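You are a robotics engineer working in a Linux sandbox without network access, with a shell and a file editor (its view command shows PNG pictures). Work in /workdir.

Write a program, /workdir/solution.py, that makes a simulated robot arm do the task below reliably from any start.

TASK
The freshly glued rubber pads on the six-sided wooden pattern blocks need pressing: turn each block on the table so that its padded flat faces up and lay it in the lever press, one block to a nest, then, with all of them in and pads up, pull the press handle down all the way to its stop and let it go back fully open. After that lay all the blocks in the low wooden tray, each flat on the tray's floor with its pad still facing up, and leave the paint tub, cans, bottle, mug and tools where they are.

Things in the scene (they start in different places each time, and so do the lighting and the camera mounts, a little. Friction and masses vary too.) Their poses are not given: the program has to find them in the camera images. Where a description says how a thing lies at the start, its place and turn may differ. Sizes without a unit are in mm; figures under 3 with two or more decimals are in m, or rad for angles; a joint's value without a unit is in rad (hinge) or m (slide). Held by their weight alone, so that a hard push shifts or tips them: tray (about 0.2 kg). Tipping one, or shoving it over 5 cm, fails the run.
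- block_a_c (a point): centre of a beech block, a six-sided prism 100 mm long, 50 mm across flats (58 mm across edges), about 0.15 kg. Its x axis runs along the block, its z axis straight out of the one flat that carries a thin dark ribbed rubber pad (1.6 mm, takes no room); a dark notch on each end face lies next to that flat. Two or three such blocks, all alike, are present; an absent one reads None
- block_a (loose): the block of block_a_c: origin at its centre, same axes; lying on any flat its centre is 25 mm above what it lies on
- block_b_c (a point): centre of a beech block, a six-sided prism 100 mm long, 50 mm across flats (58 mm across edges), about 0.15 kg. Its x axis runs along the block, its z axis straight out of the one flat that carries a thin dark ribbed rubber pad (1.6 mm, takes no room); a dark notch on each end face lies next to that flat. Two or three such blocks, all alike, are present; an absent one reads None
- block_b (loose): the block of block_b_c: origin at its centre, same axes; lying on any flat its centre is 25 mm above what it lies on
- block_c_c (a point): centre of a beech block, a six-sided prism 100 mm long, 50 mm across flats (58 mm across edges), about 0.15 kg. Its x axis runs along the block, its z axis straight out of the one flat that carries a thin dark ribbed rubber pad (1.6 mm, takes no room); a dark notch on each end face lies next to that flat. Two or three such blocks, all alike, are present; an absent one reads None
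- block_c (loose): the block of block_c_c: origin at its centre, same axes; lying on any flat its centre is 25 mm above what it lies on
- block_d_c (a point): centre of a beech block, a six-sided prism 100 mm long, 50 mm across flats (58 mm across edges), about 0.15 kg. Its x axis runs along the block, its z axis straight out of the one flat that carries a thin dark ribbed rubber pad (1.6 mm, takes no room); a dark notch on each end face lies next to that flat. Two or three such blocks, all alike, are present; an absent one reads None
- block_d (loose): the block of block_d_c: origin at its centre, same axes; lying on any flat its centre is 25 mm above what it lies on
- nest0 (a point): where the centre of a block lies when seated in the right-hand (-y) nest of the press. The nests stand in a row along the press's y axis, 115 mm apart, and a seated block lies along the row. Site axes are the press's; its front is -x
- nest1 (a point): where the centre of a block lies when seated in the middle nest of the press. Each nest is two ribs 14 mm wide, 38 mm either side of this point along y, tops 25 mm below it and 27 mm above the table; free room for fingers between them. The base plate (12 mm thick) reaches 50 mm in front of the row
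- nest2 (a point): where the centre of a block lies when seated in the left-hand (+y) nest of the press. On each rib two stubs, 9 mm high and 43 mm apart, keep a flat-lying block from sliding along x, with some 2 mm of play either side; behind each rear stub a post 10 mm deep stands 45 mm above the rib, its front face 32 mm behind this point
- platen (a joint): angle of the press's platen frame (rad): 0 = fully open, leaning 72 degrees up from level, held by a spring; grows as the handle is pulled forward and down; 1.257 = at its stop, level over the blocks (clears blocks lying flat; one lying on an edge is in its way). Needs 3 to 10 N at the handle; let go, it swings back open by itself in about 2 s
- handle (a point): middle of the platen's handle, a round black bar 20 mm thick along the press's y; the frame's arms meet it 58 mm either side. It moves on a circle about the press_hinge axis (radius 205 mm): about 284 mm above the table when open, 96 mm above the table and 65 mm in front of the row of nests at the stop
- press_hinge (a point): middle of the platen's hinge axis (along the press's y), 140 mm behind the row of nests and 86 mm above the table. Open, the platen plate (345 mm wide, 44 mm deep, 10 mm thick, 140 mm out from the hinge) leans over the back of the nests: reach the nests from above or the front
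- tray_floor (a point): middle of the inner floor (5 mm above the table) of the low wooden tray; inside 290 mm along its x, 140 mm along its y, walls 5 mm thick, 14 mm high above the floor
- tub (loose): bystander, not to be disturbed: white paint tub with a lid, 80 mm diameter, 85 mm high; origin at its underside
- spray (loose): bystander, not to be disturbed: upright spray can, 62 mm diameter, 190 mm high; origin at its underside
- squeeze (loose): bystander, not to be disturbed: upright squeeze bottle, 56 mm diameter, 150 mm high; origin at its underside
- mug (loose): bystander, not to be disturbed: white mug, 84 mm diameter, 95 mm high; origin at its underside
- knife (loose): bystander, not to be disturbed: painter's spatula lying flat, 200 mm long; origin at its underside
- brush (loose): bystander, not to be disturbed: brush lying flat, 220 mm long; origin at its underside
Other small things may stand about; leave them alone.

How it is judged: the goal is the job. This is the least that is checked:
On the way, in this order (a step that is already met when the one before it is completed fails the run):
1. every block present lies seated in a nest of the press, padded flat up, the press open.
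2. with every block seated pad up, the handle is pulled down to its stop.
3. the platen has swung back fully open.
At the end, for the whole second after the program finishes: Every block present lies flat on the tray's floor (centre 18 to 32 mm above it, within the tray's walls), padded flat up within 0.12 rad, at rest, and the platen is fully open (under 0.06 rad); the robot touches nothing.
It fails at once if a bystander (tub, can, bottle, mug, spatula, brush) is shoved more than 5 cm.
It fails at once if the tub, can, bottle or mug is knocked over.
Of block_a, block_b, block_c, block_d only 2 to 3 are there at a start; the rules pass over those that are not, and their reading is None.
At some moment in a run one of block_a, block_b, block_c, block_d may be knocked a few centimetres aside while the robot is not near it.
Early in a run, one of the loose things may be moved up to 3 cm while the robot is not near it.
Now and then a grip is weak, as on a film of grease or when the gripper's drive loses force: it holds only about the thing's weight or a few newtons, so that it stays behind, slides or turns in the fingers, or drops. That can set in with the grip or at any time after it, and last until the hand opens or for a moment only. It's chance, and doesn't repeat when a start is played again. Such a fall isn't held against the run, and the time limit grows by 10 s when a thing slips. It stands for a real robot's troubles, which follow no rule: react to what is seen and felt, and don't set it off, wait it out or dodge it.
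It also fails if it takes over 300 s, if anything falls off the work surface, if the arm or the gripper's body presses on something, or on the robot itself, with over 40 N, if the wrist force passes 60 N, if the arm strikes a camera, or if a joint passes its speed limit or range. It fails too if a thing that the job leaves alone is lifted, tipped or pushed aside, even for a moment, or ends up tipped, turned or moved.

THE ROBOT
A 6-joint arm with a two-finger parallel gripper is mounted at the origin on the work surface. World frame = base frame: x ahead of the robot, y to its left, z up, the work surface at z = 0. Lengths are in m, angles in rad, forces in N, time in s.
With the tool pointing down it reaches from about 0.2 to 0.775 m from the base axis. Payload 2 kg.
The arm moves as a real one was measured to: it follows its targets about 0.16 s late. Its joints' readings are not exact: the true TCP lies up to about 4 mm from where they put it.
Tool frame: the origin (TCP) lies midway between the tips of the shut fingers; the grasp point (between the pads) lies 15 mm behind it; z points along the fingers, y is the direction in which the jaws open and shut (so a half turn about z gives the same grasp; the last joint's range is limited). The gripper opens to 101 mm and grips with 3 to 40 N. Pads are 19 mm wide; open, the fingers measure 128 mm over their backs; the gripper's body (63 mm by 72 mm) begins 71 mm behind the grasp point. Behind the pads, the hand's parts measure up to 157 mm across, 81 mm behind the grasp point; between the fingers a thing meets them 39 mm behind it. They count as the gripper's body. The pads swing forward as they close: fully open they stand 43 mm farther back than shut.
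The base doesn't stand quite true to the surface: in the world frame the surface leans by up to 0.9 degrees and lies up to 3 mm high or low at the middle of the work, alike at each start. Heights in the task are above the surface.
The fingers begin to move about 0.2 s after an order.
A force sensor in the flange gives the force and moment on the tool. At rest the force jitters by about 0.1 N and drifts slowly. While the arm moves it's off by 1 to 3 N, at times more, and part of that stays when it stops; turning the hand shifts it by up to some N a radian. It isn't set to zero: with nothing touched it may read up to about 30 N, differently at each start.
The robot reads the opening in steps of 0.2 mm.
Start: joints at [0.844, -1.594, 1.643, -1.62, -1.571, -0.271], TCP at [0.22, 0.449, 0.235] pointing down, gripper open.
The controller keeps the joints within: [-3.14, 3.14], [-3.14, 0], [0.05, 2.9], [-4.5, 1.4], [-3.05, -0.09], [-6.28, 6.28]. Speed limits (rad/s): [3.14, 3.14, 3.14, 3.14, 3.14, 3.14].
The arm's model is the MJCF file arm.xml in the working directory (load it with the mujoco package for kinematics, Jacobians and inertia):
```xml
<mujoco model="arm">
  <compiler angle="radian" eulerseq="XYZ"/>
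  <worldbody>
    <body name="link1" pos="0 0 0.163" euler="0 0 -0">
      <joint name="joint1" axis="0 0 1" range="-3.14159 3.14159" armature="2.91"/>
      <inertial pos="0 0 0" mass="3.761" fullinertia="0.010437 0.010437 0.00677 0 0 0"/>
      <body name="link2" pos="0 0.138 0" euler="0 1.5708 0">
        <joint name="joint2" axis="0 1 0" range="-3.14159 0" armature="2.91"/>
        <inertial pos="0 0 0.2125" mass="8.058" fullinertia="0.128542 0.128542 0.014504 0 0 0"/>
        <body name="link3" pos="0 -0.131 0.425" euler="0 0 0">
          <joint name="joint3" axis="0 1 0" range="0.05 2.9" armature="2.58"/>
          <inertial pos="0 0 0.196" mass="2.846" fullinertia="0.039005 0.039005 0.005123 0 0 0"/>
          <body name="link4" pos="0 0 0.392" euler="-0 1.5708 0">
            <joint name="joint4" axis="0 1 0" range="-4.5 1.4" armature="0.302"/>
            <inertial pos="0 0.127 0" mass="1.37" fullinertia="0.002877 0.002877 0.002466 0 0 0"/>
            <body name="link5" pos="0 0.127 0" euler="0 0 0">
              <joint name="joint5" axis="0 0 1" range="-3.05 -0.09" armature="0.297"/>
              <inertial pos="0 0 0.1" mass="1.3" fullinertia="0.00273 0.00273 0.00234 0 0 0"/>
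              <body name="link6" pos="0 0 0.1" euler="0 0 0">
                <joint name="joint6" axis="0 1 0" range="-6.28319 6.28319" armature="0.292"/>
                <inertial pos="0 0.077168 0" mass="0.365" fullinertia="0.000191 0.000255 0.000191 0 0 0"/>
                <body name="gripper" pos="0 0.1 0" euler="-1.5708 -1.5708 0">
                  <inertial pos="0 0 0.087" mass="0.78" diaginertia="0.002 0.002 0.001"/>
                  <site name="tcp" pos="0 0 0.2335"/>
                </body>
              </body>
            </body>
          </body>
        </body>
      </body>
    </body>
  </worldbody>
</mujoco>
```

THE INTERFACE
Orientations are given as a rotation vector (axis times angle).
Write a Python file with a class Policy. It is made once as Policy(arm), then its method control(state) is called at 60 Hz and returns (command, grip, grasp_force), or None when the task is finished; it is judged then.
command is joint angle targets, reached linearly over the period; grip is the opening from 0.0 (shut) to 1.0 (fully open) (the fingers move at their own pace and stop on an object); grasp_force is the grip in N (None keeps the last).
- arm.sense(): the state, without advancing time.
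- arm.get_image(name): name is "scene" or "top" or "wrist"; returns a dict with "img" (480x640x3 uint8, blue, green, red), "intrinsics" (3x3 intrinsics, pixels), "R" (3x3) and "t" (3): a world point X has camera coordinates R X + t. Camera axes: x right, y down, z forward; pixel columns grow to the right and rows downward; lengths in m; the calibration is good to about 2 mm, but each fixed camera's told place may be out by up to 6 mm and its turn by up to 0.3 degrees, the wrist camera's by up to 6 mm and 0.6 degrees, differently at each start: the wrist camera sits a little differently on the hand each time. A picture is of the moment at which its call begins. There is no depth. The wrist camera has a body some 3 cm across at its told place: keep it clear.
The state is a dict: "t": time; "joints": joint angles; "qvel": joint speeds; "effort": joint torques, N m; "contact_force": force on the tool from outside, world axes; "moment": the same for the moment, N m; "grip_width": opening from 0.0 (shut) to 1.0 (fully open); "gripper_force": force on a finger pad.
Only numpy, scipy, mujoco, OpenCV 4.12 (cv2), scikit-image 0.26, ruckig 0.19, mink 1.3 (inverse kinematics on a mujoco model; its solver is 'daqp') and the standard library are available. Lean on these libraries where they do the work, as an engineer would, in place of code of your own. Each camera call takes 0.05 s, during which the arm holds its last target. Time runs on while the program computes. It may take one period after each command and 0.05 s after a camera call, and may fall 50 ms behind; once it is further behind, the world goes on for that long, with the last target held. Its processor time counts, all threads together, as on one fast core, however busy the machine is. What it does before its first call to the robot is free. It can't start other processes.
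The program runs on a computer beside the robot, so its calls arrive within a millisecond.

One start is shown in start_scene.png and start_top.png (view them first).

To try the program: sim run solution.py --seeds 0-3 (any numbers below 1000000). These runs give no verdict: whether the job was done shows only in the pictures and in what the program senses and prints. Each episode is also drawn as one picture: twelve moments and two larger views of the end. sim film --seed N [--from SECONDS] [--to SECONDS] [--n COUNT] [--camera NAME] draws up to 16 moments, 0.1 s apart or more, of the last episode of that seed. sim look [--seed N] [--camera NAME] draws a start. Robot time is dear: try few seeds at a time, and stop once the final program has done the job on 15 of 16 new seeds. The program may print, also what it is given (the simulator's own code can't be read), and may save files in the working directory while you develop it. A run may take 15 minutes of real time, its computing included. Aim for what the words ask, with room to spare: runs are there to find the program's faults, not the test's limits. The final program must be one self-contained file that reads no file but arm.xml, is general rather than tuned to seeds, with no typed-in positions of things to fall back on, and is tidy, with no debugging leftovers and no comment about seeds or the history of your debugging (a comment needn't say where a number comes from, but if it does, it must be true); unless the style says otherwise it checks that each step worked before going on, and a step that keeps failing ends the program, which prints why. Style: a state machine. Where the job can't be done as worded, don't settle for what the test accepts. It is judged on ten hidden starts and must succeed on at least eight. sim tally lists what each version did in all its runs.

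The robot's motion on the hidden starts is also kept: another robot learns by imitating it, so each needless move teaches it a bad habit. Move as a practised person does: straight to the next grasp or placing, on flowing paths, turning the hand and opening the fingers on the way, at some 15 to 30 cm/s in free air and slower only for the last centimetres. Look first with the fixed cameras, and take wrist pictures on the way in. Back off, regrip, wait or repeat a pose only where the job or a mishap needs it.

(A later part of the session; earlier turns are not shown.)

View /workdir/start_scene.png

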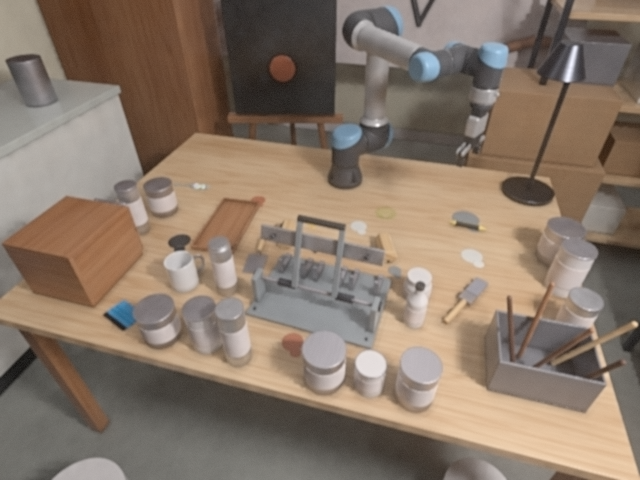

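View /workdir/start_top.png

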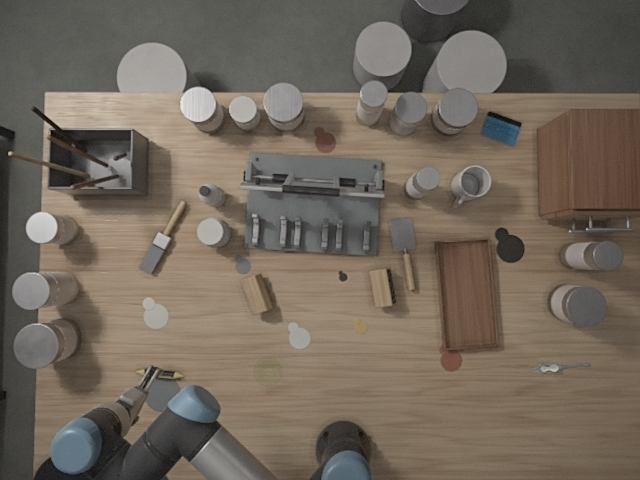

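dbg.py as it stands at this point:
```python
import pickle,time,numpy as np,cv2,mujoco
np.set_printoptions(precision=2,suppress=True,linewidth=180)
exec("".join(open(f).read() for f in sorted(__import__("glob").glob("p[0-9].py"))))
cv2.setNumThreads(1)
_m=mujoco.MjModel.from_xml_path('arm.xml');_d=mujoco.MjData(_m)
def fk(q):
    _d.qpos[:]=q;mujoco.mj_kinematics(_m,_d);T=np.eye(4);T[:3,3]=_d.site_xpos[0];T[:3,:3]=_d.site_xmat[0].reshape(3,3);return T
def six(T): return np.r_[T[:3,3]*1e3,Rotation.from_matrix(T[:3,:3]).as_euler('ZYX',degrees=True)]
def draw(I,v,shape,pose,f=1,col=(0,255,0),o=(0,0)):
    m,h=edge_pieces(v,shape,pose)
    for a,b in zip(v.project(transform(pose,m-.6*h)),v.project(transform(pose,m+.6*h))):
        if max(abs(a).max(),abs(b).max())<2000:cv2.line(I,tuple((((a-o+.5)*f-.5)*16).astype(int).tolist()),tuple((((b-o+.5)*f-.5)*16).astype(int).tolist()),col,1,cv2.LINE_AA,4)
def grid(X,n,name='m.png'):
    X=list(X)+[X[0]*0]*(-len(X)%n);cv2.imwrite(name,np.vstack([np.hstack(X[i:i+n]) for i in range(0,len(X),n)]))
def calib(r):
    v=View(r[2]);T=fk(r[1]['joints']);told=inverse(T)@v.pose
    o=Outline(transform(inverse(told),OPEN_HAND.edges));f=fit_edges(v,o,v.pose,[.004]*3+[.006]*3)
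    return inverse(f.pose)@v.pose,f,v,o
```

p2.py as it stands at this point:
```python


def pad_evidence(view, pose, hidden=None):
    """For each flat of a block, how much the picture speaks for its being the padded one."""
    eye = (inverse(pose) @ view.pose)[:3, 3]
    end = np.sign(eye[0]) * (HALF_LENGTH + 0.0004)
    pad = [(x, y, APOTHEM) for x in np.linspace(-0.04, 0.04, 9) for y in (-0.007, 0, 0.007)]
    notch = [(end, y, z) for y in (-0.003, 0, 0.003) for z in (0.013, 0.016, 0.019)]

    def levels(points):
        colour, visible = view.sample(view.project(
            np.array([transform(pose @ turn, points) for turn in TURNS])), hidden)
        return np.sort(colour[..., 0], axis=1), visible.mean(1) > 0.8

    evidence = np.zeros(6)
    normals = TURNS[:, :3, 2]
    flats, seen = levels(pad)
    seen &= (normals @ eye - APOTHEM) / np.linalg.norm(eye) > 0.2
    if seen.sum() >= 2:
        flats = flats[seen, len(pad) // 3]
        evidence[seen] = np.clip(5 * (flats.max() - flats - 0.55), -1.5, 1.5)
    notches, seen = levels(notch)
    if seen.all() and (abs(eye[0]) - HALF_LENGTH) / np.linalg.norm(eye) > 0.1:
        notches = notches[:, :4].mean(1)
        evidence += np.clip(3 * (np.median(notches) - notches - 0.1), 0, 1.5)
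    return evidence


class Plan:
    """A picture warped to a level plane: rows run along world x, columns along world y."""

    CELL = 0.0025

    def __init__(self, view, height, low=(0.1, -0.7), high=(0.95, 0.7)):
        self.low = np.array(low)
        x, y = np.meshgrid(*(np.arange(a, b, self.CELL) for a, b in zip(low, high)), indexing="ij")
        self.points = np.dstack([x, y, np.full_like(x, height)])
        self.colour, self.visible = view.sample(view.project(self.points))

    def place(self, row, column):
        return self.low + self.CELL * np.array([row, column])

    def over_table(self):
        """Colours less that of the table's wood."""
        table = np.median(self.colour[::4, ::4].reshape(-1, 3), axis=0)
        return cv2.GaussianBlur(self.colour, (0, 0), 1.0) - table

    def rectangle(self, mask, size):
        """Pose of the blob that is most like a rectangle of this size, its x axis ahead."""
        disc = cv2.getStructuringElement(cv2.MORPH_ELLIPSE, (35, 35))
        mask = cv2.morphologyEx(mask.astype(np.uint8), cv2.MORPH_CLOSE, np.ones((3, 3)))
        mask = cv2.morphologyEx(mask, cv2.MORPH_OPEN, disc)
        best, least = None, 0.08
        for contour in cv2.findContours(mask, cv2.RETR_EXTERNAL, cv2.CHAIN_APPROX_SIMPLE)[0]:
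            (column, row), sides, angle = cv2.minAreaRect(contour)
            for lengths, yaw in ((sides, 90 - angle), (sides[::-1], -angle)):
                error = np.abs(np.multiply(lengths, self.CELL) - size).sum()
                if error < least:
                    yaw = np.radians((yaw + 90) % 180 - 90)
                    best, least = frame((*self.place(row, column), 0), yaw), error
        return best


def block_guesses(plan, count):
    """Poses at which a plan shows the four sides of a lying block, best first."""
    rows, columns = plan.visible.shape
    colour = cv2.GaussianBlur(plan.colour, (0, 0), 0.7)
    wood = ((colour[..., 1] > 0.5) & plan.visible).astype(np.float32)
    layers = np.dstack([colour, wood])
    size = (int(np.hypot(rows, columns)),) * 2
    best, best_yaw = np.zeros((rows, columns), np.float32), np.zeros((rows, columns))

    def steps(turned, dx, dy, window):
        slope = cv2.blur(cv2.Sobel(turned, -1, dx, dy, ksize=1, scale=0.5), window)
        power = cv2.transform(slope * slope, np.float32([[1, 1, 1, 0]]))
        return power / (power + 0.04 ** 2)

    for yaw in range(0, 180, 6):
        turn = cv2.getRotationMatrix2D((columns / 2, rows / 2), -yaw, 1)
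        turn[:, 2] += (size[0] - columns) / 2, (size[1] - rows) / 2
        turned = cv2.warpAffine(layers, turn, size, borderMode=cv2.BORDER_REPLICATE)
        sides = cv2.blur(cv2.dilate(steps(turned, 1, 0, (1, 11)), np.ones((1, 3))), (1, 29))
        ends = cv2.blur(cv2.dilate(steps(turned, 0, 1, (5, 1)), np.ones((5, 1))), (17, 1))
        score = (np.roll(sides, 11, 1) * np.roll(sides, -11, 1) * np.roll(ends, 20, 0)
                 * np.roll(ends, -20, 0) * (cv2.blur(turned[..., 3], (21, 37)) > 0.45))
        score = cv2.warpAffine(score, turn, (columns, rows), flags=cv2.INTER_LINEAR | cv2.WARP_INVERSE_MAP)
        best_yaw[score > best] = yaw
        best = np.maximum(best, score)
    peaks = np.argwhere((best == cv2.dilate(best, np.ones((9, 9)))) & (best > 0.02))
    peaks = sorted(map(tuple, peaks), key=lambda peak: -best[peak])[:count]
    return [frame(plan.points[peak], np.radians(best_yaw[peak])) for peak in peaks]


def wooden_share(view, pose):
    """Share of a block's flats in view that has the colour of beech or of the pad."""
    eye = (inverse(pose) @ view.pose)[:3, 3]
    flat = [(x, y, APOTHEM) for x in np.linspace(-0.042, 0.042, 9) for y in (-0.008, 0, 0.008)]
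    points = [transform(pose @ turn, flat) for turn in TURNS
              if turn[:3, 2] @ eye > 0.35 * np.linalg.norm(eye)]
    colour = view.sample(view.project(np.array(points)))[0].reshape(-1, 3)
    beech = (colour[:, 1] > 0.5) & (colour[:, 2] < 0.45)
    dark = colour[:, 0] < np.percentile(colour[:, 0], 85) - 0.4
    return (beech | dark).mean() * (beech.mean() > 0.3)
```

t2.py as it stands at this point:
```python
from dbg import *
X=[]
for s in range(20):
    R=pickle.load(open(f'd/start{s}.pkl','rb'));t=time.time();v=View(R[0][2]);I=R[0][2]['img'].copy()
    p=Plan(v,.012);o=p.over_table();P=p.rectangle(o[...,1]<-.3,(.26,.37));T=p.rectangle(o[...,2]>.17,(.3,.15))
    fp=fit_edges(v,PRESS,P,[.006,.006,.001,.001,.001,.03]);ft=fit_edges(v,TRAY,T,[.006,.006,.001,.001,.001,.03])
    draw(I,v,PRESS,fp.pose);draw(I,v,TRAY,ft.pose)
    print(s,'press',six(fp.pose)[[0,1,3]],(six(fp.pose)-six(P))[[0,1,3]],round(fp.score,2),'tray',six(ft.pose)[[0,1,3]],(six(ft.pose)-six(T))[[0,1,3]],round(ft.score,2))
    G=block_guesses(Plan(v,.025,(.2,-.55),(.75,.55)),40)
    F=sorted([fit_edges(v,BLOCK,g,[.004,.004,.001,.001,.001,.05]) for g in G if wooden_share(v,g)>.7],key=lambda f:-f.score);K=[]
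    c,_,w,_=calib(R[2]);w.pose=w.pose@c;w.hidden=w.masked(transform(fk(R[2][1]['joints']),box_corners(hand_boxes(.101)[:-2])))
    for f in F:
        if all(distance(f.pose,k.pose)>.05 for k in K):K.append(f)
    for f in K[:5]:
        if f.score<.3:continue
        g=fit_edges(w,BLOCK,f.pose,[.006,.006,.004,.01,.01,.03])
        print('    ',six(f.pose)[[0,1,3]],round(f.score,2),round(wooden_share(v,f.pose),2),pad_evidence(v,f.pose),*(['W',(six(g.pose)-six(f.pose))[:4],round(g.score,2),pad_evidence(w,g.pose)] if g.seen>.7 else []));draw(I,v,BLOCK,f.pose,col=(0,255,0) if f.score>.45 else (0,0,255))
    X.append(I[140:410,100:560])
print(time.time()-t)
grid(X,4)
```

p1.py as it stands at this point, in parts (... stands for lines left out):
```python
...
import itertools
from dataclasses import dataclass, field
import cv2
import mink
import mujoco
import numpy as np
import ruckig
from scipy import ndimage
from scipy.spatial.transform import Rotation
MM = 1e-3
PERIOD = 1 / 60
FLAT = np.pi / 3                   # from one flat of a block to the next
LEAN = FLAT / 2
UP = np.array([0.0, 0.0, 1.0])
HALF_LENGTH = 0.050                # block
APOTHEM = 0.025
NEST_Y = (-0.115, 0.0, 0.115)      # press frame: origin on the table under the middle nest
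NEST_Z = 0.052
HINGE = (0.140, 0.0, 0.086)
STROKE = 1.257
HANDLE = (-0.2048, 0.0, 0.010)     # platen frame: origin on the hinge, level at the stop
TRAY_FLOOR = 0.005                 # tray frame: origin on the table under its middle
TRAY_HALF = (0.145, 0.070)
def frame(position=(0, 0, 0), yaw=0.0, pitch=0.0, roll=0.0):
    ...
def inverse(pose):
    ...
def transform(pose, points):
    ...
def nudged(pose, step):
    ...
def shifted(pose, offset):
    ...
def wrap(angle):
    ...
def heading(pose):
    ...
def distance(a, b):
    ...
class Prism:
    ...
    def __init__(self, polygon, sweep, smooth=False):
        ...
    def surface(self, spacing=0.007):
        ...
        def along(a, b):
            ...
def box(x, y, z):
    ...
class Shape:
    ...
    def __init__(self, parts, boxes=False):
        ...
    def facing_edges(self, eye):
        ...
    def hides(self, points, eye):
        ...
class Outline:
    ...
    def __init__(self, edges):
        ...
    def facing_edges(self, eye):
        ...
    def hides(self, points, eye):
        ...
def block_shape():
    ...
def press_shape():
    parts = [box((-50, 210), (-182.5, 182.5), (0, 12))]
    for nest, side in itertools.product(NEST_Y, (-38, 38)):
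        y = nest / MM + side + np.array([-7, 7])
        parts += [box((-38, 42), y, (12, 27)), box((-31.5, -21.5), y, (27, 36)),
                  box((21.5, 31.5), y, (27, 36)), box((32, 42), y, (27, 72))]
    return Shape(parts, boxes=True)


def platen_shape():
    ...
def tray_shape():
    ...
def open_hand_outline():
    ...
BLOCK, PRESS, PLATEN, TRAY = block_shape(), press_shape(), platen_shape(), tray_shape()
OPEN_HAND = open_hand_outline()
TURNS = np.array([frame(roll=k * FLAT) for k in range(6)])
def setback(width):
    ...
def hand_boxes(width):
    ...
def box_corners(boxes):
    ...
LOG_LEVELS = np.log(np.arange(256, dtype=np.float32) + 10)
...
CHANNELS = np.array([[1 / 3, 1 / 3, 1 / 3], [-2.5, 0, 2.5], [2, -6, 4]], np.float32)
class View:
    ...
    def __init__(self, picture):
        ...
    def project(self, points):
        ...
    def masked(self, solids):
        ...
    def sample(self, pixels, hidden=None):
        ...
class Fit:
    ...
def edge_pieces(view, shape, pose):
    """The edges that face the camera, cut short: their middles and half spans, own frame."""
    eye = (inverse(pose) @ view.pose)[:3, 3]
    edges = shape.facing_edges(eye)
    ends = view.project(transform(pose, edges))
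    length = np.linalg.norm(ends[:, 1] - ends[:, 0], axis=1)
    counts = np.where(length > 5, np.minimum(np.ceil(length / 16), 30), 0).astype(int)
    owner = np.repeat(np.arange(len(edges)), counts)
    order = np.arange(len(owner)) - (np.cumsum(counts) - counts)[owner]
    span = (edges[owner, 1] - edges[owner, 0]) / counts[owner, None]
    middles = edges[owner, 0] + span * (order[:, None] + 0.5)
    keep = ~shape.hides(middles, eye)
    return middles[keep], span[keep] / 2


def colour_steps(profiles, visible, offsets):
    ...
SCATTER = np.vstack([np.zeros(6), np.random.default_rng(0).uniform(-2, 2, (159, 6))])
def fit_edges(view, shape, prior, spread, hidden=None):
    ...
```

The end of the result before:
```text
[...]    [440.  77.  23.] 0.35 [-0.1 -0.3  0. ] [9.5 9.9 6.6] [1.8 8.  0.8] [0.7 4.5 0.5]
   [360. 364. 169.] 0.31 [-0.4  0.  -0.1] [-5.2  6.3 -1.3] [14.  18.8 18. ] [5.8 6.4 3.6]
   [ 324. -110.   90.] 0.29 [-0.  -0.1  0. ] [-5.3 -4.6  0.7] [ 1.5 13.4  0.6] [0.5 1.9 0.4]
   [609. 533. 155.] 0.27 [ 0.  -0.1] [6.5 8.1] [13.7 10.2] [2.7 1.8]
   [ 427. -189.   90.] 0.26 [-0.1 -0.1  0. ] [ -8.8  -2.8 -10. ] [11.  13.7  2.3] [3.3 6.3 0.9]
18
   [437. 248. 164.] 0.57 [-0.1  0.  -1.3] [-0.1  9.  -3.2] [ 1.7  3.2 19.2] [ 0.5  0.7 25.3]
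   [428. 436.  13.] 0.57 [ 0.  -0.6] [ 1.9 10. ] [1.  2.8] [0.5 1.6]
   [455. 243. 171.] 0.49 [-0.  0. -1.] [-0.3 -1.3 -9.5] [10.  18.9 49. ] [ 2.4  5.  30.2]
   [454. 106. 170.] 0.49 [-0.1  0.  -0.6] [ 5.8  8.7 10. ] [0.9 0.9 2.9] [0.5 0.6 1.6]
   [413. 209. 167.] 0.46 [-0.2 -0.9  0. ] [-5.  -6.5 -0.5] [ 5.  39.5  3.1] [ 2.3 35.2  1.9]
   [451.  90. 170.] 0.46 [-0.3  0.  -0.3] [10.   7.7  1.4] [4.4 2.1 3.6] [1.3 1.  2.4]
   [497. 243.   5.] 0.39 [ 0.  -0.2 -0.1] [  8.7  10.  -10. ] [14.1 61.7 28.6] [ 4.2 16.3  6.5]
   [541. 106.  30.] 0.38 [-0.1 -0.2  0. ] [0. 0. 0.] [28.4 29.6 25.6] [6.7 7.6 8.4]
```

```bash
cd /workdir; python3 - <<'E'
s=open('p2.py').read()
s=s[:s.index('def wooden_share')]
s=s.replace("""            (column, row), sides, angle = cv2.minAreaRect(contour)
""","""            if contour.min() == 0 or (contour[:, 0, ::-1] + 1 == mask.shape).any():
                continue
            (column, row), sides, angle = cv2.minAreaRect(contour)
""")
s=s.replace("""        score = (np.roll(sides, 11, 1) * np.roll(sides, -11, 1) * np.roll(ends, 20, 0)
                 * np.roll(ends, -20, 0) * (cv2.blur(turned[..., 3], (21, 37)) > 0.45))
""","""        rough = cv2.blur(steps(turned, 0, 1, (5, 1)), (19, 31))
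        score = (np.roll(sides, 11, 1) * np.roll(sides, -11, 1)
                 * np.roll(ends, 20, 0) * np.roll(ends, -20, 0)
                 * (1 - rough) ** 3 * (cv2.blur(turned[..., 3], (21, 37)) > 0.4))
""").replace("np.ones((9, 9)))) & (best > 0.02)","np.ones((9, 5)))) & (best > 0.005)")
s+='''def block_likeness(view, pose, hidden=None):
    """0..1: how far the flats in view look like the pad or like beech, even along its length.

    A shadow or a tool's handle fails this, as the table's grain shows there.
    """
    eye = (inverse(pose) @ view.pose)[:3, 3]
    facing = (TURNS[:, :3, 2] @ eye - APOTHEM) / np.linalg.norm(eye)
    grid = [[(x, y, APOTHEM) for y in np.linspace(-0.008, 0.008, 17)]
            for x in np.linspace(-0.04, 0.04, 21)]
    flats = []
    for turn, weight in zip(TURNS[facing > 0.3], facing[facing > 0.3]):
        colour, visible = view.sample(view.project(transform(pose @ turn, grid)), hidden)
        if visible.all(1).sum() > 6:
            flats.append((colour[visible.all(1)], weight))
    if not flats:
        return 0.0
    brightest = max(colour[..., 0].mean() for colour, _ in flats)
    likeness = 1.0
    for colour, weight in flats:
        level, warmth, redness = colour.mean((0, 1))
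        roughness = np.median(np.abs(np.diff(colour[..., 0].mean(1))))
        lines = colour[..., 0].mean(0)
        if (lines.max() if weight > 0.75 else level) < brightest - 0.45 and roughness > 0.025:
            continue
        beech = np.clip((warmth - 0.35) / 0.2, 0, 1) * np.clip((0.6 - redness) / 0.2, 0, 1)
        likeness *= (beech / (1 + (roughness / 0.014) ** 2)) ** (weight ** 2)
    return likeness


def foreground(colour):
    """Where colours, less the table's, are too grey, dark or red to be the table."""
    return (colour[..., 1] < -0.3) | (colour[..., 0] < -0.9) | (colour[..., 2] > 0.22)


class Clutter:
    """A height map of the bystanders, from the two fixed cameras."""

    LOW = 0.02                     # height taken for a tool that lies flat

    def __init__(self):
        self.heights, self.points = 0.0, np.zeros((0, 3))

    def update(self, top, scene, known):
        """Renew the part that is in view; known holds corners of things modelled otherwise."""
        plan = Plan(top, 0.0)
        colour = plan.over_table()
        unknown = top.sample(top.project(plan.points), top.masked(known))[1]
        tint = colour @ np.float32([0.15, 1, 0.5])
        tint -= cv2.blur(np.clip(tint, -0.06, 0.06), (61, 3))
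        marks = ((foreground(colour) | (tint > 0.075)) & unknown).astype(np.uint8)
        marks = cv2.morphologyEx(marks, cv2.MORPH_CLOSE, np.ones((5, 5)))
        marks = cv2.morphologyEx(marks, cv2.MORPH_OPEN, np.ones((5, 5)))
        tools = np.zeros_like(marks)
        for contour in cv2.findContours(marks, cv2.RETR_EXTERNAL, cv2.CHAIN_APPROX_SIMPLE)[0]:
            short, long = sorted(cv2.minAreaRect(contour)[1])
            if long > 2 * short and long * plan.CELL > 0.07:      # paint stains are round
                cv2.drawContours(tools, [contour], 0, 1, cv2.FILLED)

        # A standing thing is as tall as both cameras see something other than table above it.
        coarse = np.s_[::2, ::2]
        ground, candidates = plan.points[coarse], (foreground(colour) & unknown)[coarse]
        levels = np.arange(0.01, 0.205, 0.01)
        columns = ground[candidates][:, None] + levels[:, None] * UP
        solid = True
        for view in (top, scene):
            table = np.median(view.sample(view.project(ground[::4, ::4]))[0], axis=(0, 1))
            colours, visible = view.sample(view.project(columns))
            solid = solid & foreground(colours - table) & visible
        tall = np.zeros(candidates.shape)
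        tall[candidates] = np.cumprod(solid, axis=1).sum(1) * 0.01
        tall = ndimage.grey_opening(tall, 3)
        heights = np.maximum(np.where(tall > 0.075, tall, 0), self.LOW * (tools & marks)[coarse])

        visible = plan.visible[coarse] & scene.sample(scene.project(ground + 0.1 * UP))[1]
        self.heights = np.where(visible, heights, self.heights)
        rims = [(self.heights >= level) & (ndimage.grey_erosion(self.heights, 3) < level + 0.01)
                for level in levels - 1e-6]
        self.points = np.vstack([ground[rim] + level * UP for rim, level in zip(rims, levels)])
'''
open('p2.py','w').write(s)
E
cat > t2.py <<'E'
from dbg import *
import sys
X=[]
for s in range(int(sys.argv[1]),int(sys.argv[2])):
    R=pickle.load(open(f'd/start{s}.pkl','rb'));t=time.time();v=View(R[0][2]);I=R[0][2]['img'].copy()
    p=Plan(v,.012);o=p.over_table();P=p.rectangle(o[...,1]<-.3,(.26,.37))@frame((-.08,0,0));T=p.rectangle(o[...,2]>.17,(.3,.15))
    fp=fit_edges(v,PRESS,P,[.006,.006,.001,.001,.001,.03]);ft=fit_edges(v,TRAY,T,[.006,.006,.001,.001,.001,.03])
    draw(I,v,PRESS,fp.pose);draw(I,v,TRAY,ft.pose)
    print(s,'press',(six(fp.pose)-six(P))[[0,1,3]].round(),round(fp.score,2),'tray',(six(ft.pose)-six(T))[[0,1,3]].round(),round(ft.score,2),end=' ')
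    G=block_guesses(Plan(v,.025,(.2,-.55),(.75,.55)),60)
    F=[fit_edges(v,BLOCK,g,[.004,.004,.001,.001,.001,.05]) for g in G if block_likeness(v,g)>.08];K=[]
    for f in F:f.e=f.score;f.score*=block_likeness(v,f.pose)
    for f in sorted(F,key=lambda f:-f.score):
        if all(distance(f.pose,k.pose)>.05 for k in K):K.append(f)
    print(len(F),[f'{k.score:.2f}/{k.e:.2f}' for k in K[:5]],end=' ');K=[k for k in K if k.score>.25]
    t1=time.time();c=Clutter();c.update(v,View(R[1][2]),[transform(k.pose,BLOCK.corners) for k in K]+[transform(ft.pose,TRAY.corners),np.vstack([transform(fp.pose,PRESS.corners),transform(fp.pose@frame(HINGE,pitch=STROKE),PLATEN.corners)])]);print(round(t1-t,2),round(time.time()-t1,2))
    for (i,j),h in np.ndenumerate(c.heights):
        if h>0:
            u=v.project(p.points[2*i,2*j]).round().astype(int);I[u[1],u[0]]=(255,0,0) if h<.05 else (0,255,255) if h<.125 else (0,0,255)
    for f in K:draw(I,v,BLOCK,f.pose,col=(0,255,0) if f.score>.33 else (0,0,255))
    X.append(I[140:410,100:560])
grid(X,4)
E
OMP_NUM_THREADS=1 python3 t2.py 0 20
```

View /workdir/m.png

```text
0 press [-4.  5.  0.] 0.54 tray [ 4. -5.  0.] 0.58 34 ['0.56/0.59', '0.43/0.51', '0.22/0.52', '0.20/0.22', '0.20/0.24'] 0.76 0.05
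1 press [-3. -1.  1.] 0.54 tray [-0.  7. -1.] 0.51 48 ['0.58/0.60', '0.51/0.55', '0.30/0.33', '0.26/0.30', '0.25/0.30'] 0.69 0.05
2 press [-5.  4.  0.] 0.54 tray [1. 1. 0.] 0.6 43 ['0.50/0.60', '0.50/0.52', '0.49/0.60', '0.26/0.30', '0.19/0.25'] 0.71 0.05
3 press [-5.  2.  0.] 0.56 tray [ 4. -1.  1.] 0.58 50 ['0.59/0.68', '0.50/0.62', '0.23/0.25', '0.22/0.31', '0.22/0.32'] 0.66 0.04
4 press [-4.  3.  0.] 0.56 tray [11. -2.  0.] 0.5 43 ['0.56/0.63', '0.49/0.57', '0.47/0.71', '0.31/0.37', '0.30/0.39'] 0.64 0.05
5 press [-5.  3.  0.] 0.52 tray [-1.  0.  0.] 0.54 46 ['0.52/0.68', '0.43/0.56', '0.33/0.44', '0.27/0.30', '0.21/0.27'] 0.66 0.05
6 press [-5. -0.  0.] 0.51 tray [3. 1. 1.] 0.54 48 ['0.46/0.52', '0.44/0.55', '0.41/0.70', '0.16/0.23', '0.15/0.19'] 0.69 0.05
7 press [-5. -2. -0.] 0.54 tray [ 4. -0.  1.] 0.57 50 ['0.55/0.56', '0.26/0.36', '0.22/0.24', '0.17/0.31', '0.16/0.25'] 0.69 0.05
8 press [-5. -2.  1.] 0.54 tray [13.  0.  0.] 0.57 52 ['0.51/0.54', '0.40/0.45', '0.30/0.33', '0.21/0.28', '0.20/0.27'] 0.79 0.06
9 press [-6.  5.  0.] 0.56 tray [-2.  3. -0.] 0.53 47 ['0.56/0.63', '0.50/0.76', '0.25/0.35', '0.24/0.27', '0.24/0.32'] 0.74 0.05
10 press [-5.  1. -0.] 0.56 tray [ 2. -1. -1.] 0.55 44 ['0.53/0.68', '0.41/0.56', '0.40/0.47', '0.31/0.34', '0.22/0.27'] 0.77 0.05
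11 press [-5.  2.  0.] 0.58 tray [ 1.  0. -0.] 0.59 43 ['0.52/0.56', '0.47/0.56', '0.25/0.27', '0.25/0.35', '0.24/0.46'] 0.74 0.06
12 press [-5.  4.  1.] 0.58 tray [-0.  1. -1.] 0.57 38 ['0.72/0.76', '0.49/0.62', '0.34/0.50', '0.23/0.27', '0.22/0.26'] 0.7 0.06
13 press [-6.  2. -0.] 0.55 tray [ 3.  0. -0.] 0.55 46 ['0.60/0.66', '0.40/0.51', '0.27/0.29', '0.25/0.34', '0.20/0.25'] 0.73 0.05
14 press [-4.  2. -0.] 0.57 tray [2. 0. 0.] 0.53 47 ['0.42/0.57', '0.38/0.52', '0.38/0.46', '0.22/0.28', '0.19/0.25'] 0.73 0.05
15 press [-6.  2. -0.] 0.54 tray [11.  3. -0.] 0.51 44 ['0.52/0.54', '0.51/0.58', '0.44/0.52', '0.25/0.29', '0.25/0.53'] 0.71 0.05
16 press [-4. -1.  0.] 0.5 tray [-1. -3. -1.] 0.57 43 ['0.62/0.74', '0.46/0.62', '0.35/0.49', '0.32/0.39', '0.27/0.38'] 0.73 0.05
17 press [-5.  5.  0.] 0.47 tray [5. 2. 0.] 0.53 44 ['0.62/0.70', '0.49/0.57', '0.46/0.51', '0.25/0.27', '0.22/0.29'] 0.73 0.06
18 press [-5. -2. -0.] 0.56 tray [ 7. -1.  0.] 0.6 42 ['0.50/0.55', '0.45/0.57', '0.38/0.54', '0.27/0.28', '0.24/0.28'] 0.73 0.05
19 press [-6. -1.  0.] 0.57 tray [-0.  2.  1.] 0.58 46 ['0.56/0.60', '0.52/0.70', '0.26/0.30', '0.25/0.29', '0.23/0.26'] 0.71 0.05
```

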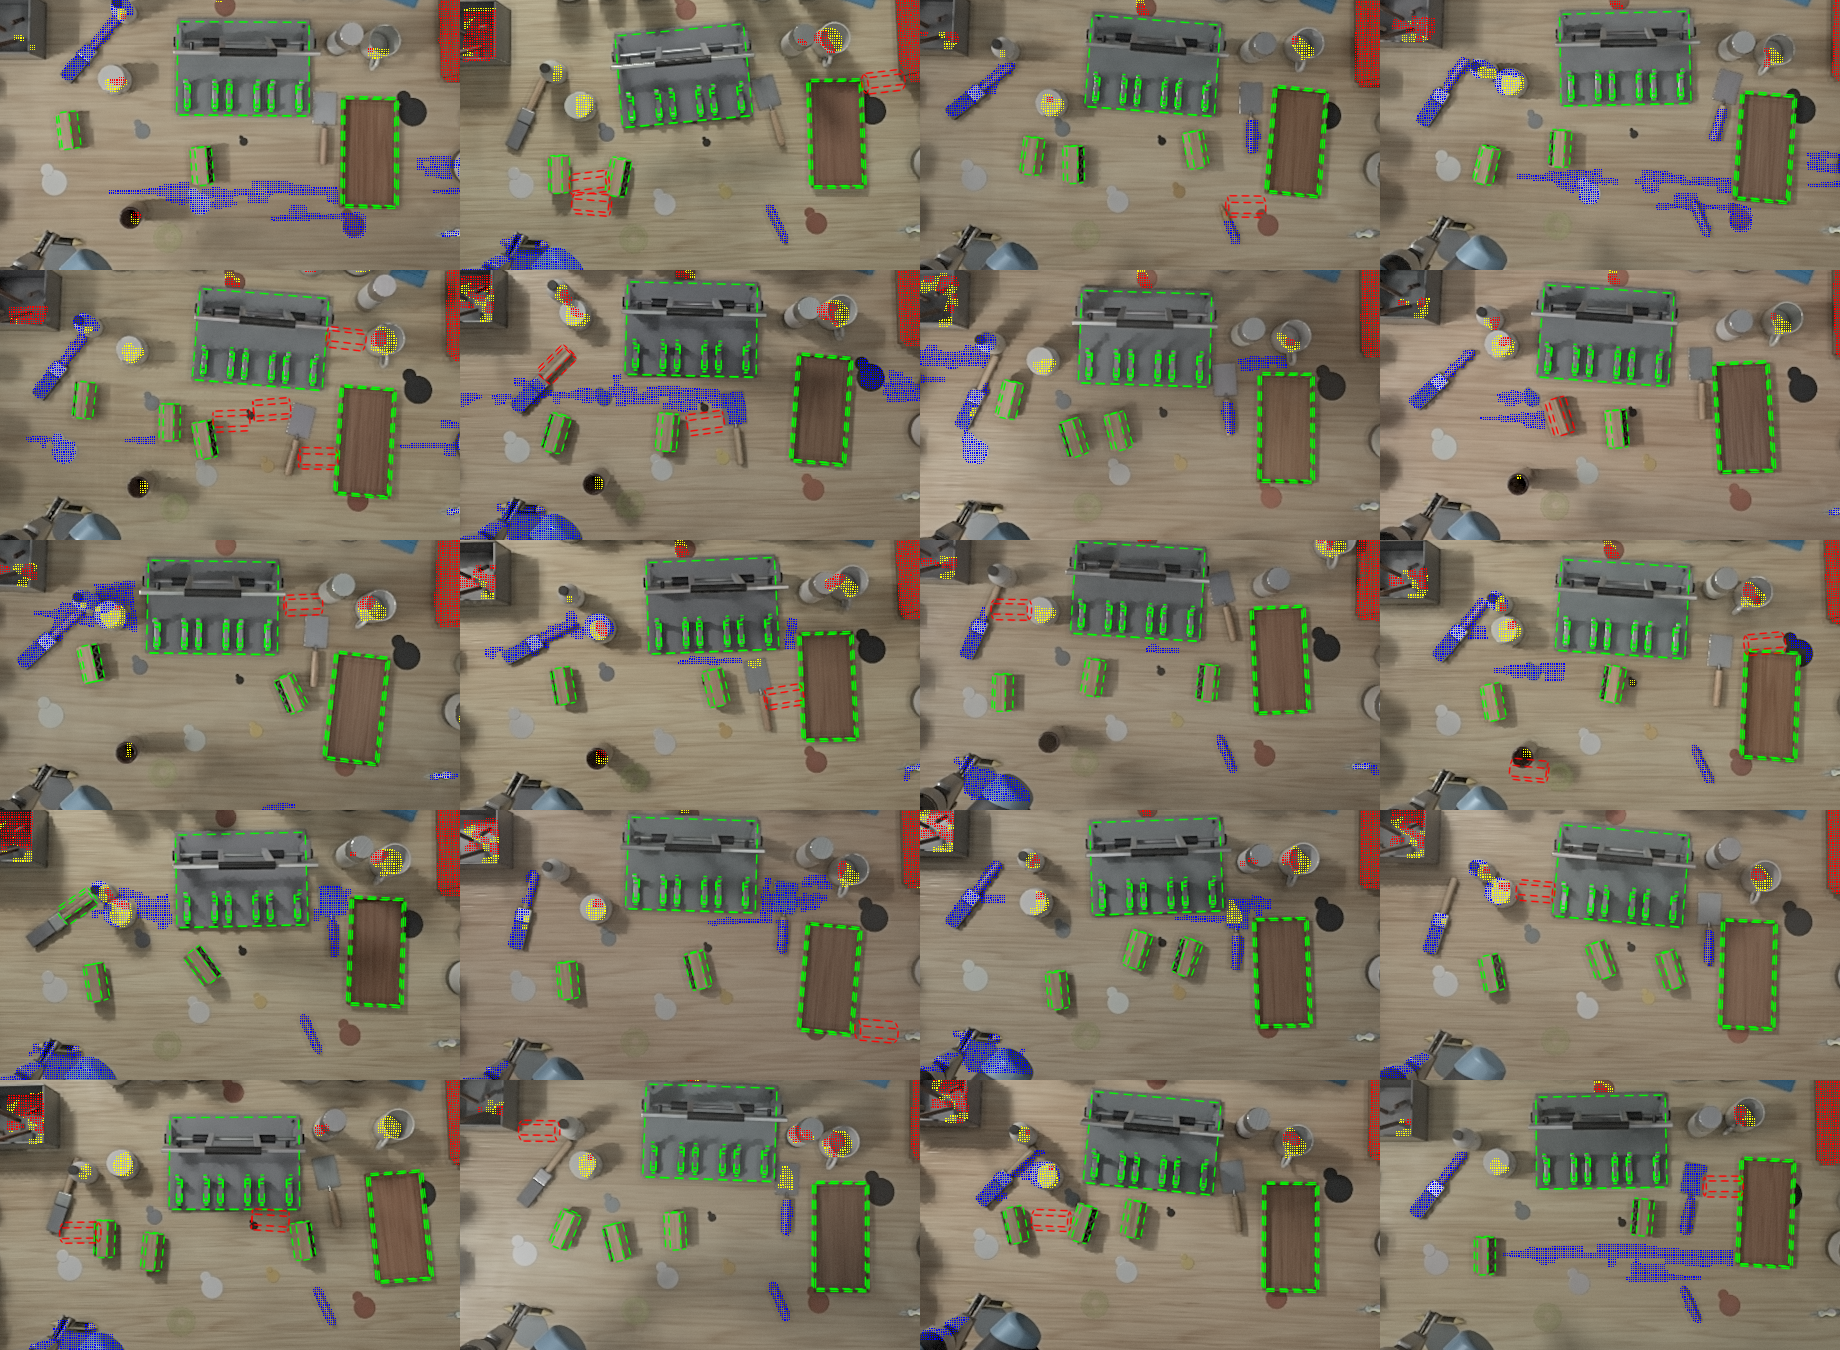

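```bash
cd /workdir; python3 - <<'E'
s=open('p2.py').read()
a=s.index("        tint = colour @");b=s.index("        # A standing thing")
s=s[:a]+'''        marks = foreground(colour) & unknown
        # Wooden handles are narrow ridges of warmer colour; paint stains are round.
        tint = np.where(unknown & ~marks, colour @ np.float32([0.15, 1, 0.5]), 0).clip(0)
        ridges = cv2.morphologyEx(tint, cv2.MORPH_TOPHAT, np.ones((1, 17))) > 0.05
        tools = np.zeros(marks.shape, np.uint8)
        for mask, least_fill in ((marks, 0.82), (ridges, 0.5)):
            mask = cv2.medianBlur(mask.astype(np.uint8), 7)
            for contour in cv2.findContours(mask, cv2.RETR_LIST, cv2.CHAIN_APPROX_SIMPLE)[0]:
                short, long = np.sort(cv2.minAreaRect(contour)[1]) * plan.CELL
                if (short < 0.068 and long > max(0.06, 1.15 * short)
                        and cv2.contourArea(contour) * plan.CELL ** 2 > least_fill * short * long):
                    cv2.drawContours(tools, [contour], 0, 1, cv2.FILLED)

'''+s[b:]
s=s.replace("(foreground(colour) & unknown)[coarse]","(marks & (tools == 0))[coarse]")
s=s.replace("""        heights = np.maximum(np.where(tall > 0.075, tall, 0), self.LOW * (tools & marks)[coarse])
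""","""        tall = ndimage.grey_dilation(np.where(tall > 0.075, tall, 0), 5) * candidates
        heights = np.maximum(tall, self.LOW * tools[coarse])
""")
s=s.replace("""        table = np.median(self.colour[::4, ::4].reshape(-1, 3), axis=0)
        return cv2.GaussianBlur(self.colour, (0, 0), 1.0) - table""","""        return cv2.GaussianBlur(self.colour, (0, 0), 1.0) - table_colour(self.colour[::4, ::4])""")
s=s.replace("np.median(view.sample(view.project(ground[::4, ::4]))[0], axis=(0, 1))","table_colour(view.sample(view.project(ground[::4, ::4]))[0])")
s=s.replace("class Plan:",'''def table_colour(samples):
    """The usual colour among those samples that are warm enough to be wood."""
    samples = samples.reshape(-1, 3)
    return np.median(samples[samples[:, 1] >= 0.7 * np.percentile(samples[:, 1], 70)], axis=0)


class Plan:''')
s=s.replace("""    likeness = 1.0
""","""    angles = np.linspace(0, 2 * np.pi, 60)
    ring = pose[:3, 3] + 0.09 * np.c_[np.cos(angles), np.sin(angles), 0 * angles]
    around = table_colour(view.sample(view.project(ring[None]))[0])
    contrast = max(np.linalg.norm((colour.mean((0, 1)) - around) * (0.3, 1, 1)) for colour, _ in flats)
    likeness = min(1.0, contrast / 0.16)
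""")
open('p2.py','w').write(s)
s=open('p1.py').read()
s=s.replace("    counts = np.where(length > 5, np.minimum(np.ceil(length / 16), 30), 0).astype(int)","    piece = np.clip(length.sum() / 50, 7, 20)\n    counts = np.where(length > 3.5, np.minimum(np.ceil(length / piece), 30), 0).astype(int)")
s=s.replace("box((-50, 210)","box((-50, 212)")
open('p1.py','w').write(s)
s=open('t2.py').read()
s=s.replace("[.004,.004,.001,.001,.001,.05]","[.006,.004,.001,.001,.001,.06]")
s=s.replace("    print(len(F),[f'{k.score:.2f}/{k.e:.2f}' for","    sc=View(R[1][2]);hid=sc.masked([np.vstack([transform(fp.pose,PRESS.corners),transform(fp.pose@frame(HINGE,pitch=STROKE),PLATEN.corners)])])\n    for k in K[:5]:g=fit_edges(sc,BLOCK,k.pose,[.006,.006,.002,.001,.001,.02],hid);k.s=g.score*(g.seen>.8)\n    print(len(F),[f'{k.score:.2f}/{k.e:.2f}/{k.s:.2f}' for")
open('t2.py','w').write(s)
E
OMP_NUM_THREADS=1 python3 t2.py 0 20
```

View /workdir/m.png

```text
0 press [-5.  4. -0.] 0.61 tray [ 5. -1.  0.] 0.61 30 ['0.53/0.56/0.00', '0.43/0.52/0.57', '0.26/0.56/0.00', '0.21/0.21/0.11', '0.15/0.34/0.30'] 0.7 0.06
1 press [-4. -1.  0.] 0.55 tray [-0.  8. -0.] 0.52 44 ['0.59/0.62/0.51', '0.51/0.55/0.00', '0.30/0.35/0.23', '0.29/0.36/0.15', '0.24/0.30/0.21'] 0.79 0.07
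2 press [-5.  4.  0.] 0.58 tray [-3.  1.  0.] 0.57 39 ['0.53/0.63/0.44', '0.53/0.61/0.00', '0.49/0.51/0.59', '0.26/0.28/0.28', '0.24/0.30/0.18'] 0.77 0.06
3 press [-5.  3.  0.] 0.63 tray [ 4. -2.  0.] 0.56 49 ['0.61/0.68/0.50', '0.46/0.66/0.49', '0.24/0.46/0.00', '0.21/0.28/0.14', '0.21/0.31/0.21'] 0.81 0.06
4 press [-4.  4.  0.] 0.61 tray [ 9. -1. -0.] 0.49 41 ['0.54/0.61/0.62', '0.50/0.73/0.57', '0.49/0.56/0.58', '0.19/0.41/0.26', '0.18/0.22/0.22'] 0.82 0.06
5 press [-5.  3.  0.] 0.54 tray [-1.  0.  0.] 0.56 43 ['0.58/0.69/0.55', '0.46/0.59/0.00', '0.38/0.52/0.28', '0.20/0.30/0.00', '0.15/0.30/0.27'] 0.74 0.06
6 press [-5. -1.  0.] 0.59 tray [ 4. -0.  0.] 0.54 40 ['0.49/0.56/0.44', '0.48/0.59/0.00', '0.46/0.71/0.52', '0.15/0.34/0.00', '0.14/0.32/0.00'] 0.79 0.06
7 press [ 2. -3. -0.] 0.57 tray [4. 0. 0.] 0.6 48 ['0.53/0.55/0.00', '0.44/0.56/0.00', '0.16/0.39/0.00', '0.14/0.30/0.00', '0.13/0.26/0.35'] 0.77 0.06
8 press [-5. -3.  1.] 0.62 tray [14.  2. -0.] 0.58 47 ['0.60/0.69/0.00', '0.56/0.57/0.60', '0.26/0.37/0.23', '0.15/0.23/0.23', '0.14/0.49/0.00'] 0.8 0.06
9 press [-6.  5. -0.] 0.59 tray [-2.  3. -0.] 0.57 46 ['0.54/0.60/0.00', '0.54/0.82/0.59', '0.25/0.35/0.26', '0.22/0.33/0.00', '0.16/0.35/0.35'] 0.8 0.06
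10 press [-5. -0. -0.] 0.63 tray [ 1.  0. -0.] 0.5 42 ['0.52/0.67/0.00', '0.40/0.55/0.56', '0.39/0.49/0.00', '0.16/0.27/0.21', '0.15/0.29/0.00'] 0.79 0.06
11 press [-5.  2.  0.] 0.64 tray [1. 0. 0.] 0.58 40 ['0.59/0.64/0.00', '0.48/0.59/0.57', '0.27/0.29/0.16', '0.24/0.32/0.22', '0.23/0.27/0.30'] 0.8 0.06
12 press [-5.  3.  0.] 0.59 tray [-0.  1. -1.] 0.53 35 ['0.73/0.78/0.00', '0.48/0.59/0.52', '0.29/0.42/0.32', '0.20/0.28/0.16', '0.18/0.25/0.18'] 0.77 0.06
13 press [-6.  0. -0.] 0.59 tray [ 3.  1. -1.] 0.55 45 ['0.61/0.67/0.00', '0.41/0.51/0.49', '0.17/0.27/0.17', '0.15/0.28/0.20', '0.14/0.44/0.22'] 0.8 0.05
14 press [-5.  3.  0.] 0.6 tray [ 3. -1. -0.] 0.52 42 ['0.52/0.63/0.00', '0.45/0.59/0.00', '0.40/0.51/0.41', '0.15/0.28/0.33', '0.15/0.44/0.00'] 0.77 0.06
15 press [-6.  2. -0.] 0.6 tray [6. 3. 0.] 0.5 42 ['0.52/0.57/0.00', '0.51/0.53/0.44', '0.49/0.55/0.00', '0.19/0.33/0.26', '0.18/0.66/0.00'] 0.77 0.06
16 press [-4. -1.  0.] 0.52 tray [-1. -2. -0.] 0.54 40 ['0.63/0.77/0.61', '0.47/0.61/0.00', '0.34/0.49/0.41', '0.21/0.39/0.00', '0.19/0.29/0.16'] 0.77 0.06
17 press [-4.  5.  0.] 0.51 tray [5. 1. 1.] 0.54 41 ['0.64/0.70/0.56', '0.51/0.60/0.48', '0.47/0.51/0.00', '0.17/0.44/0.00', '0.15/0.30/0.18'] 0.79 0.06
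18 press [-4. -2. -0.] 0.58 tray [2. 0. 1.] 0.6 40 ['0.52/0.58/0.00', '0.48/0.69/0.54', '0.36/0.52/0.00', '0.18/0.37/0.26', '0.14/0.29/0.00'] 0.75 0.06
19 press [-6. -3.  1.] 0.64 tray [ 3.  1. -0.] 0.61 39 ['0.56/0.61/0.64', '0.53/0.72/0.00', '0.25/0.28/0.22', '0.23/0.26/0.00', '0.20/0.46/0.00'] 0.71 0.05
```

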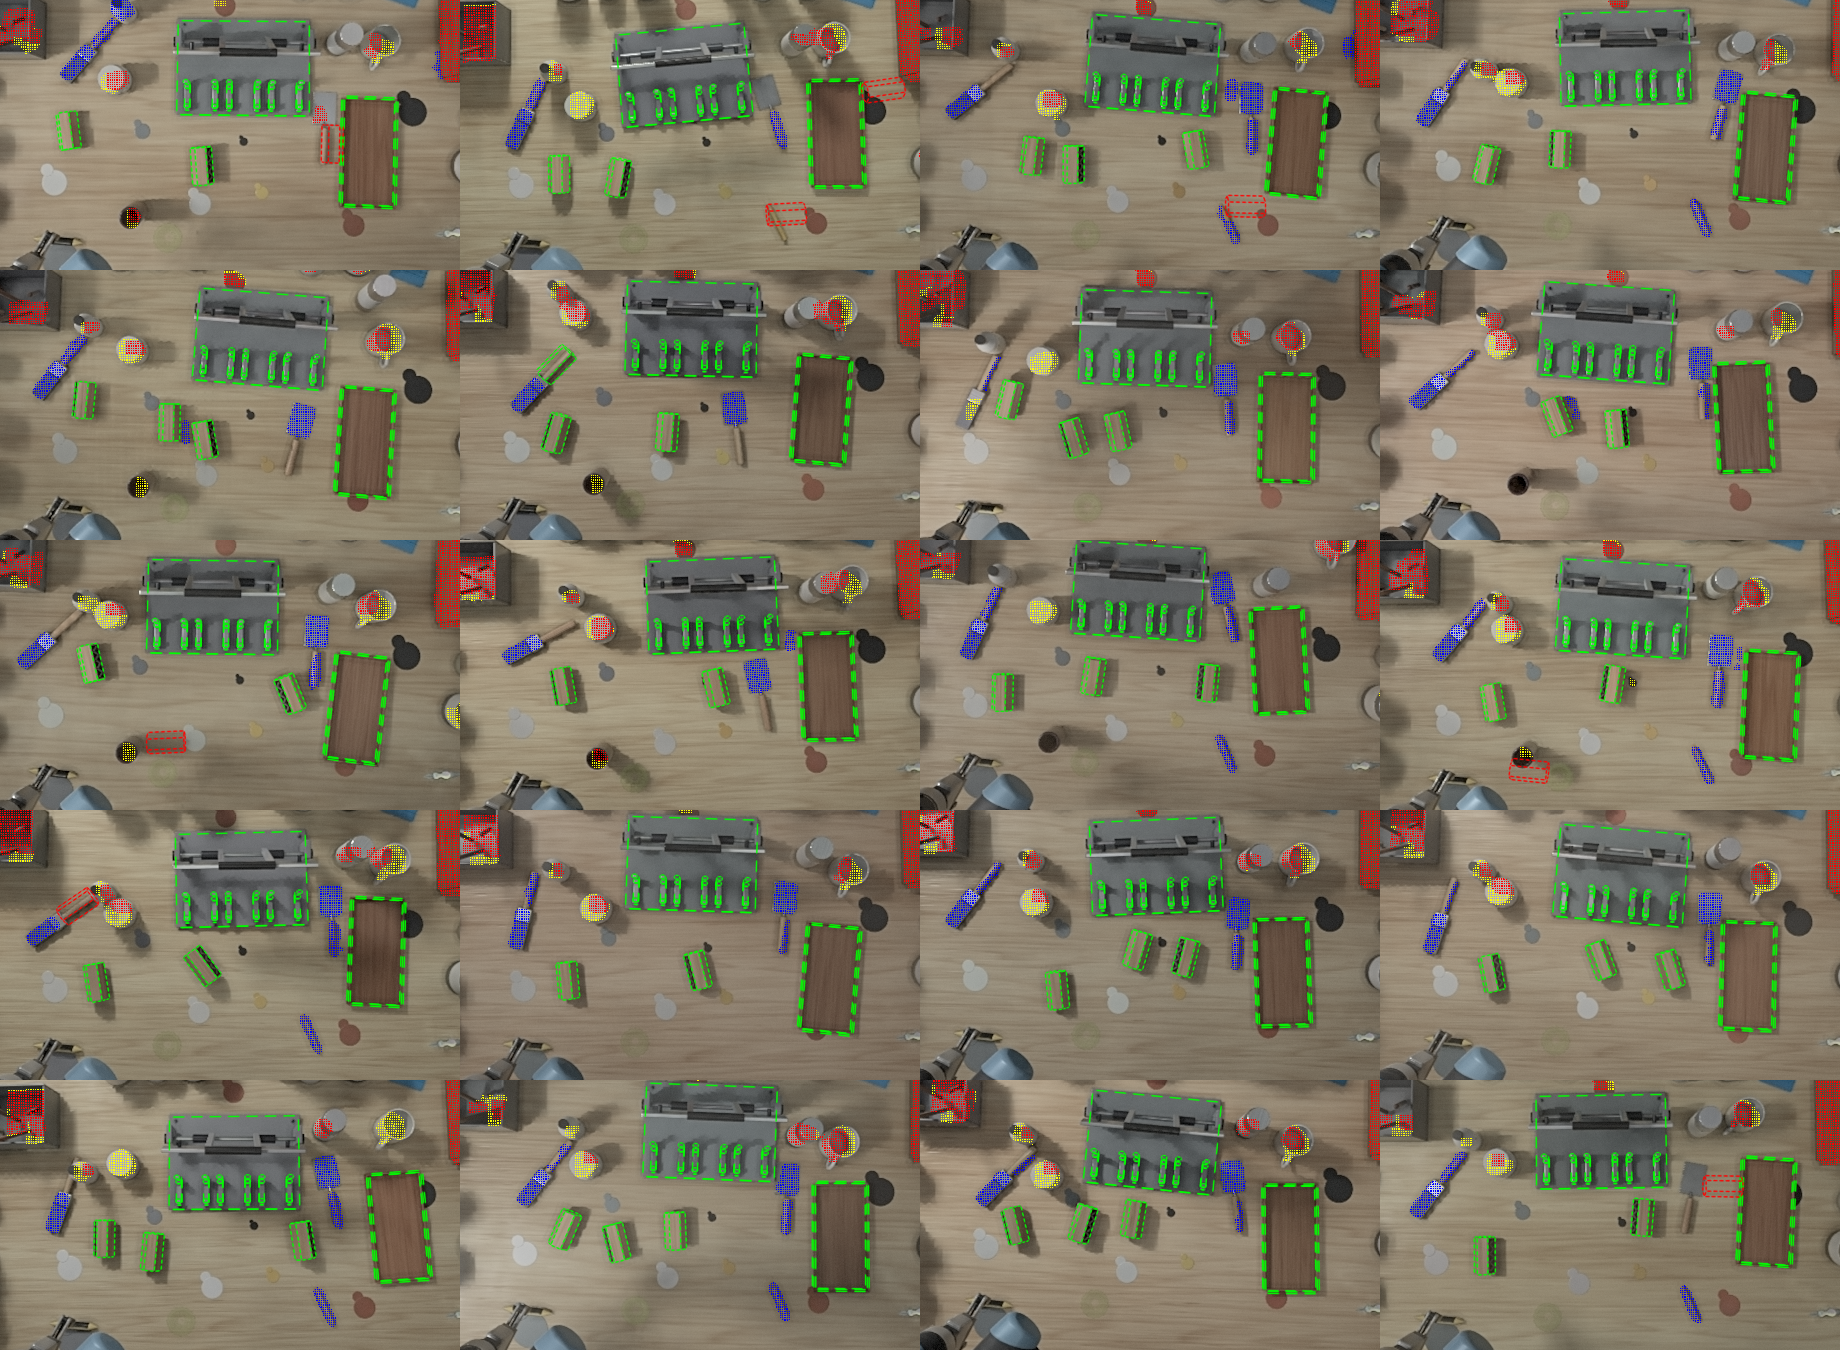

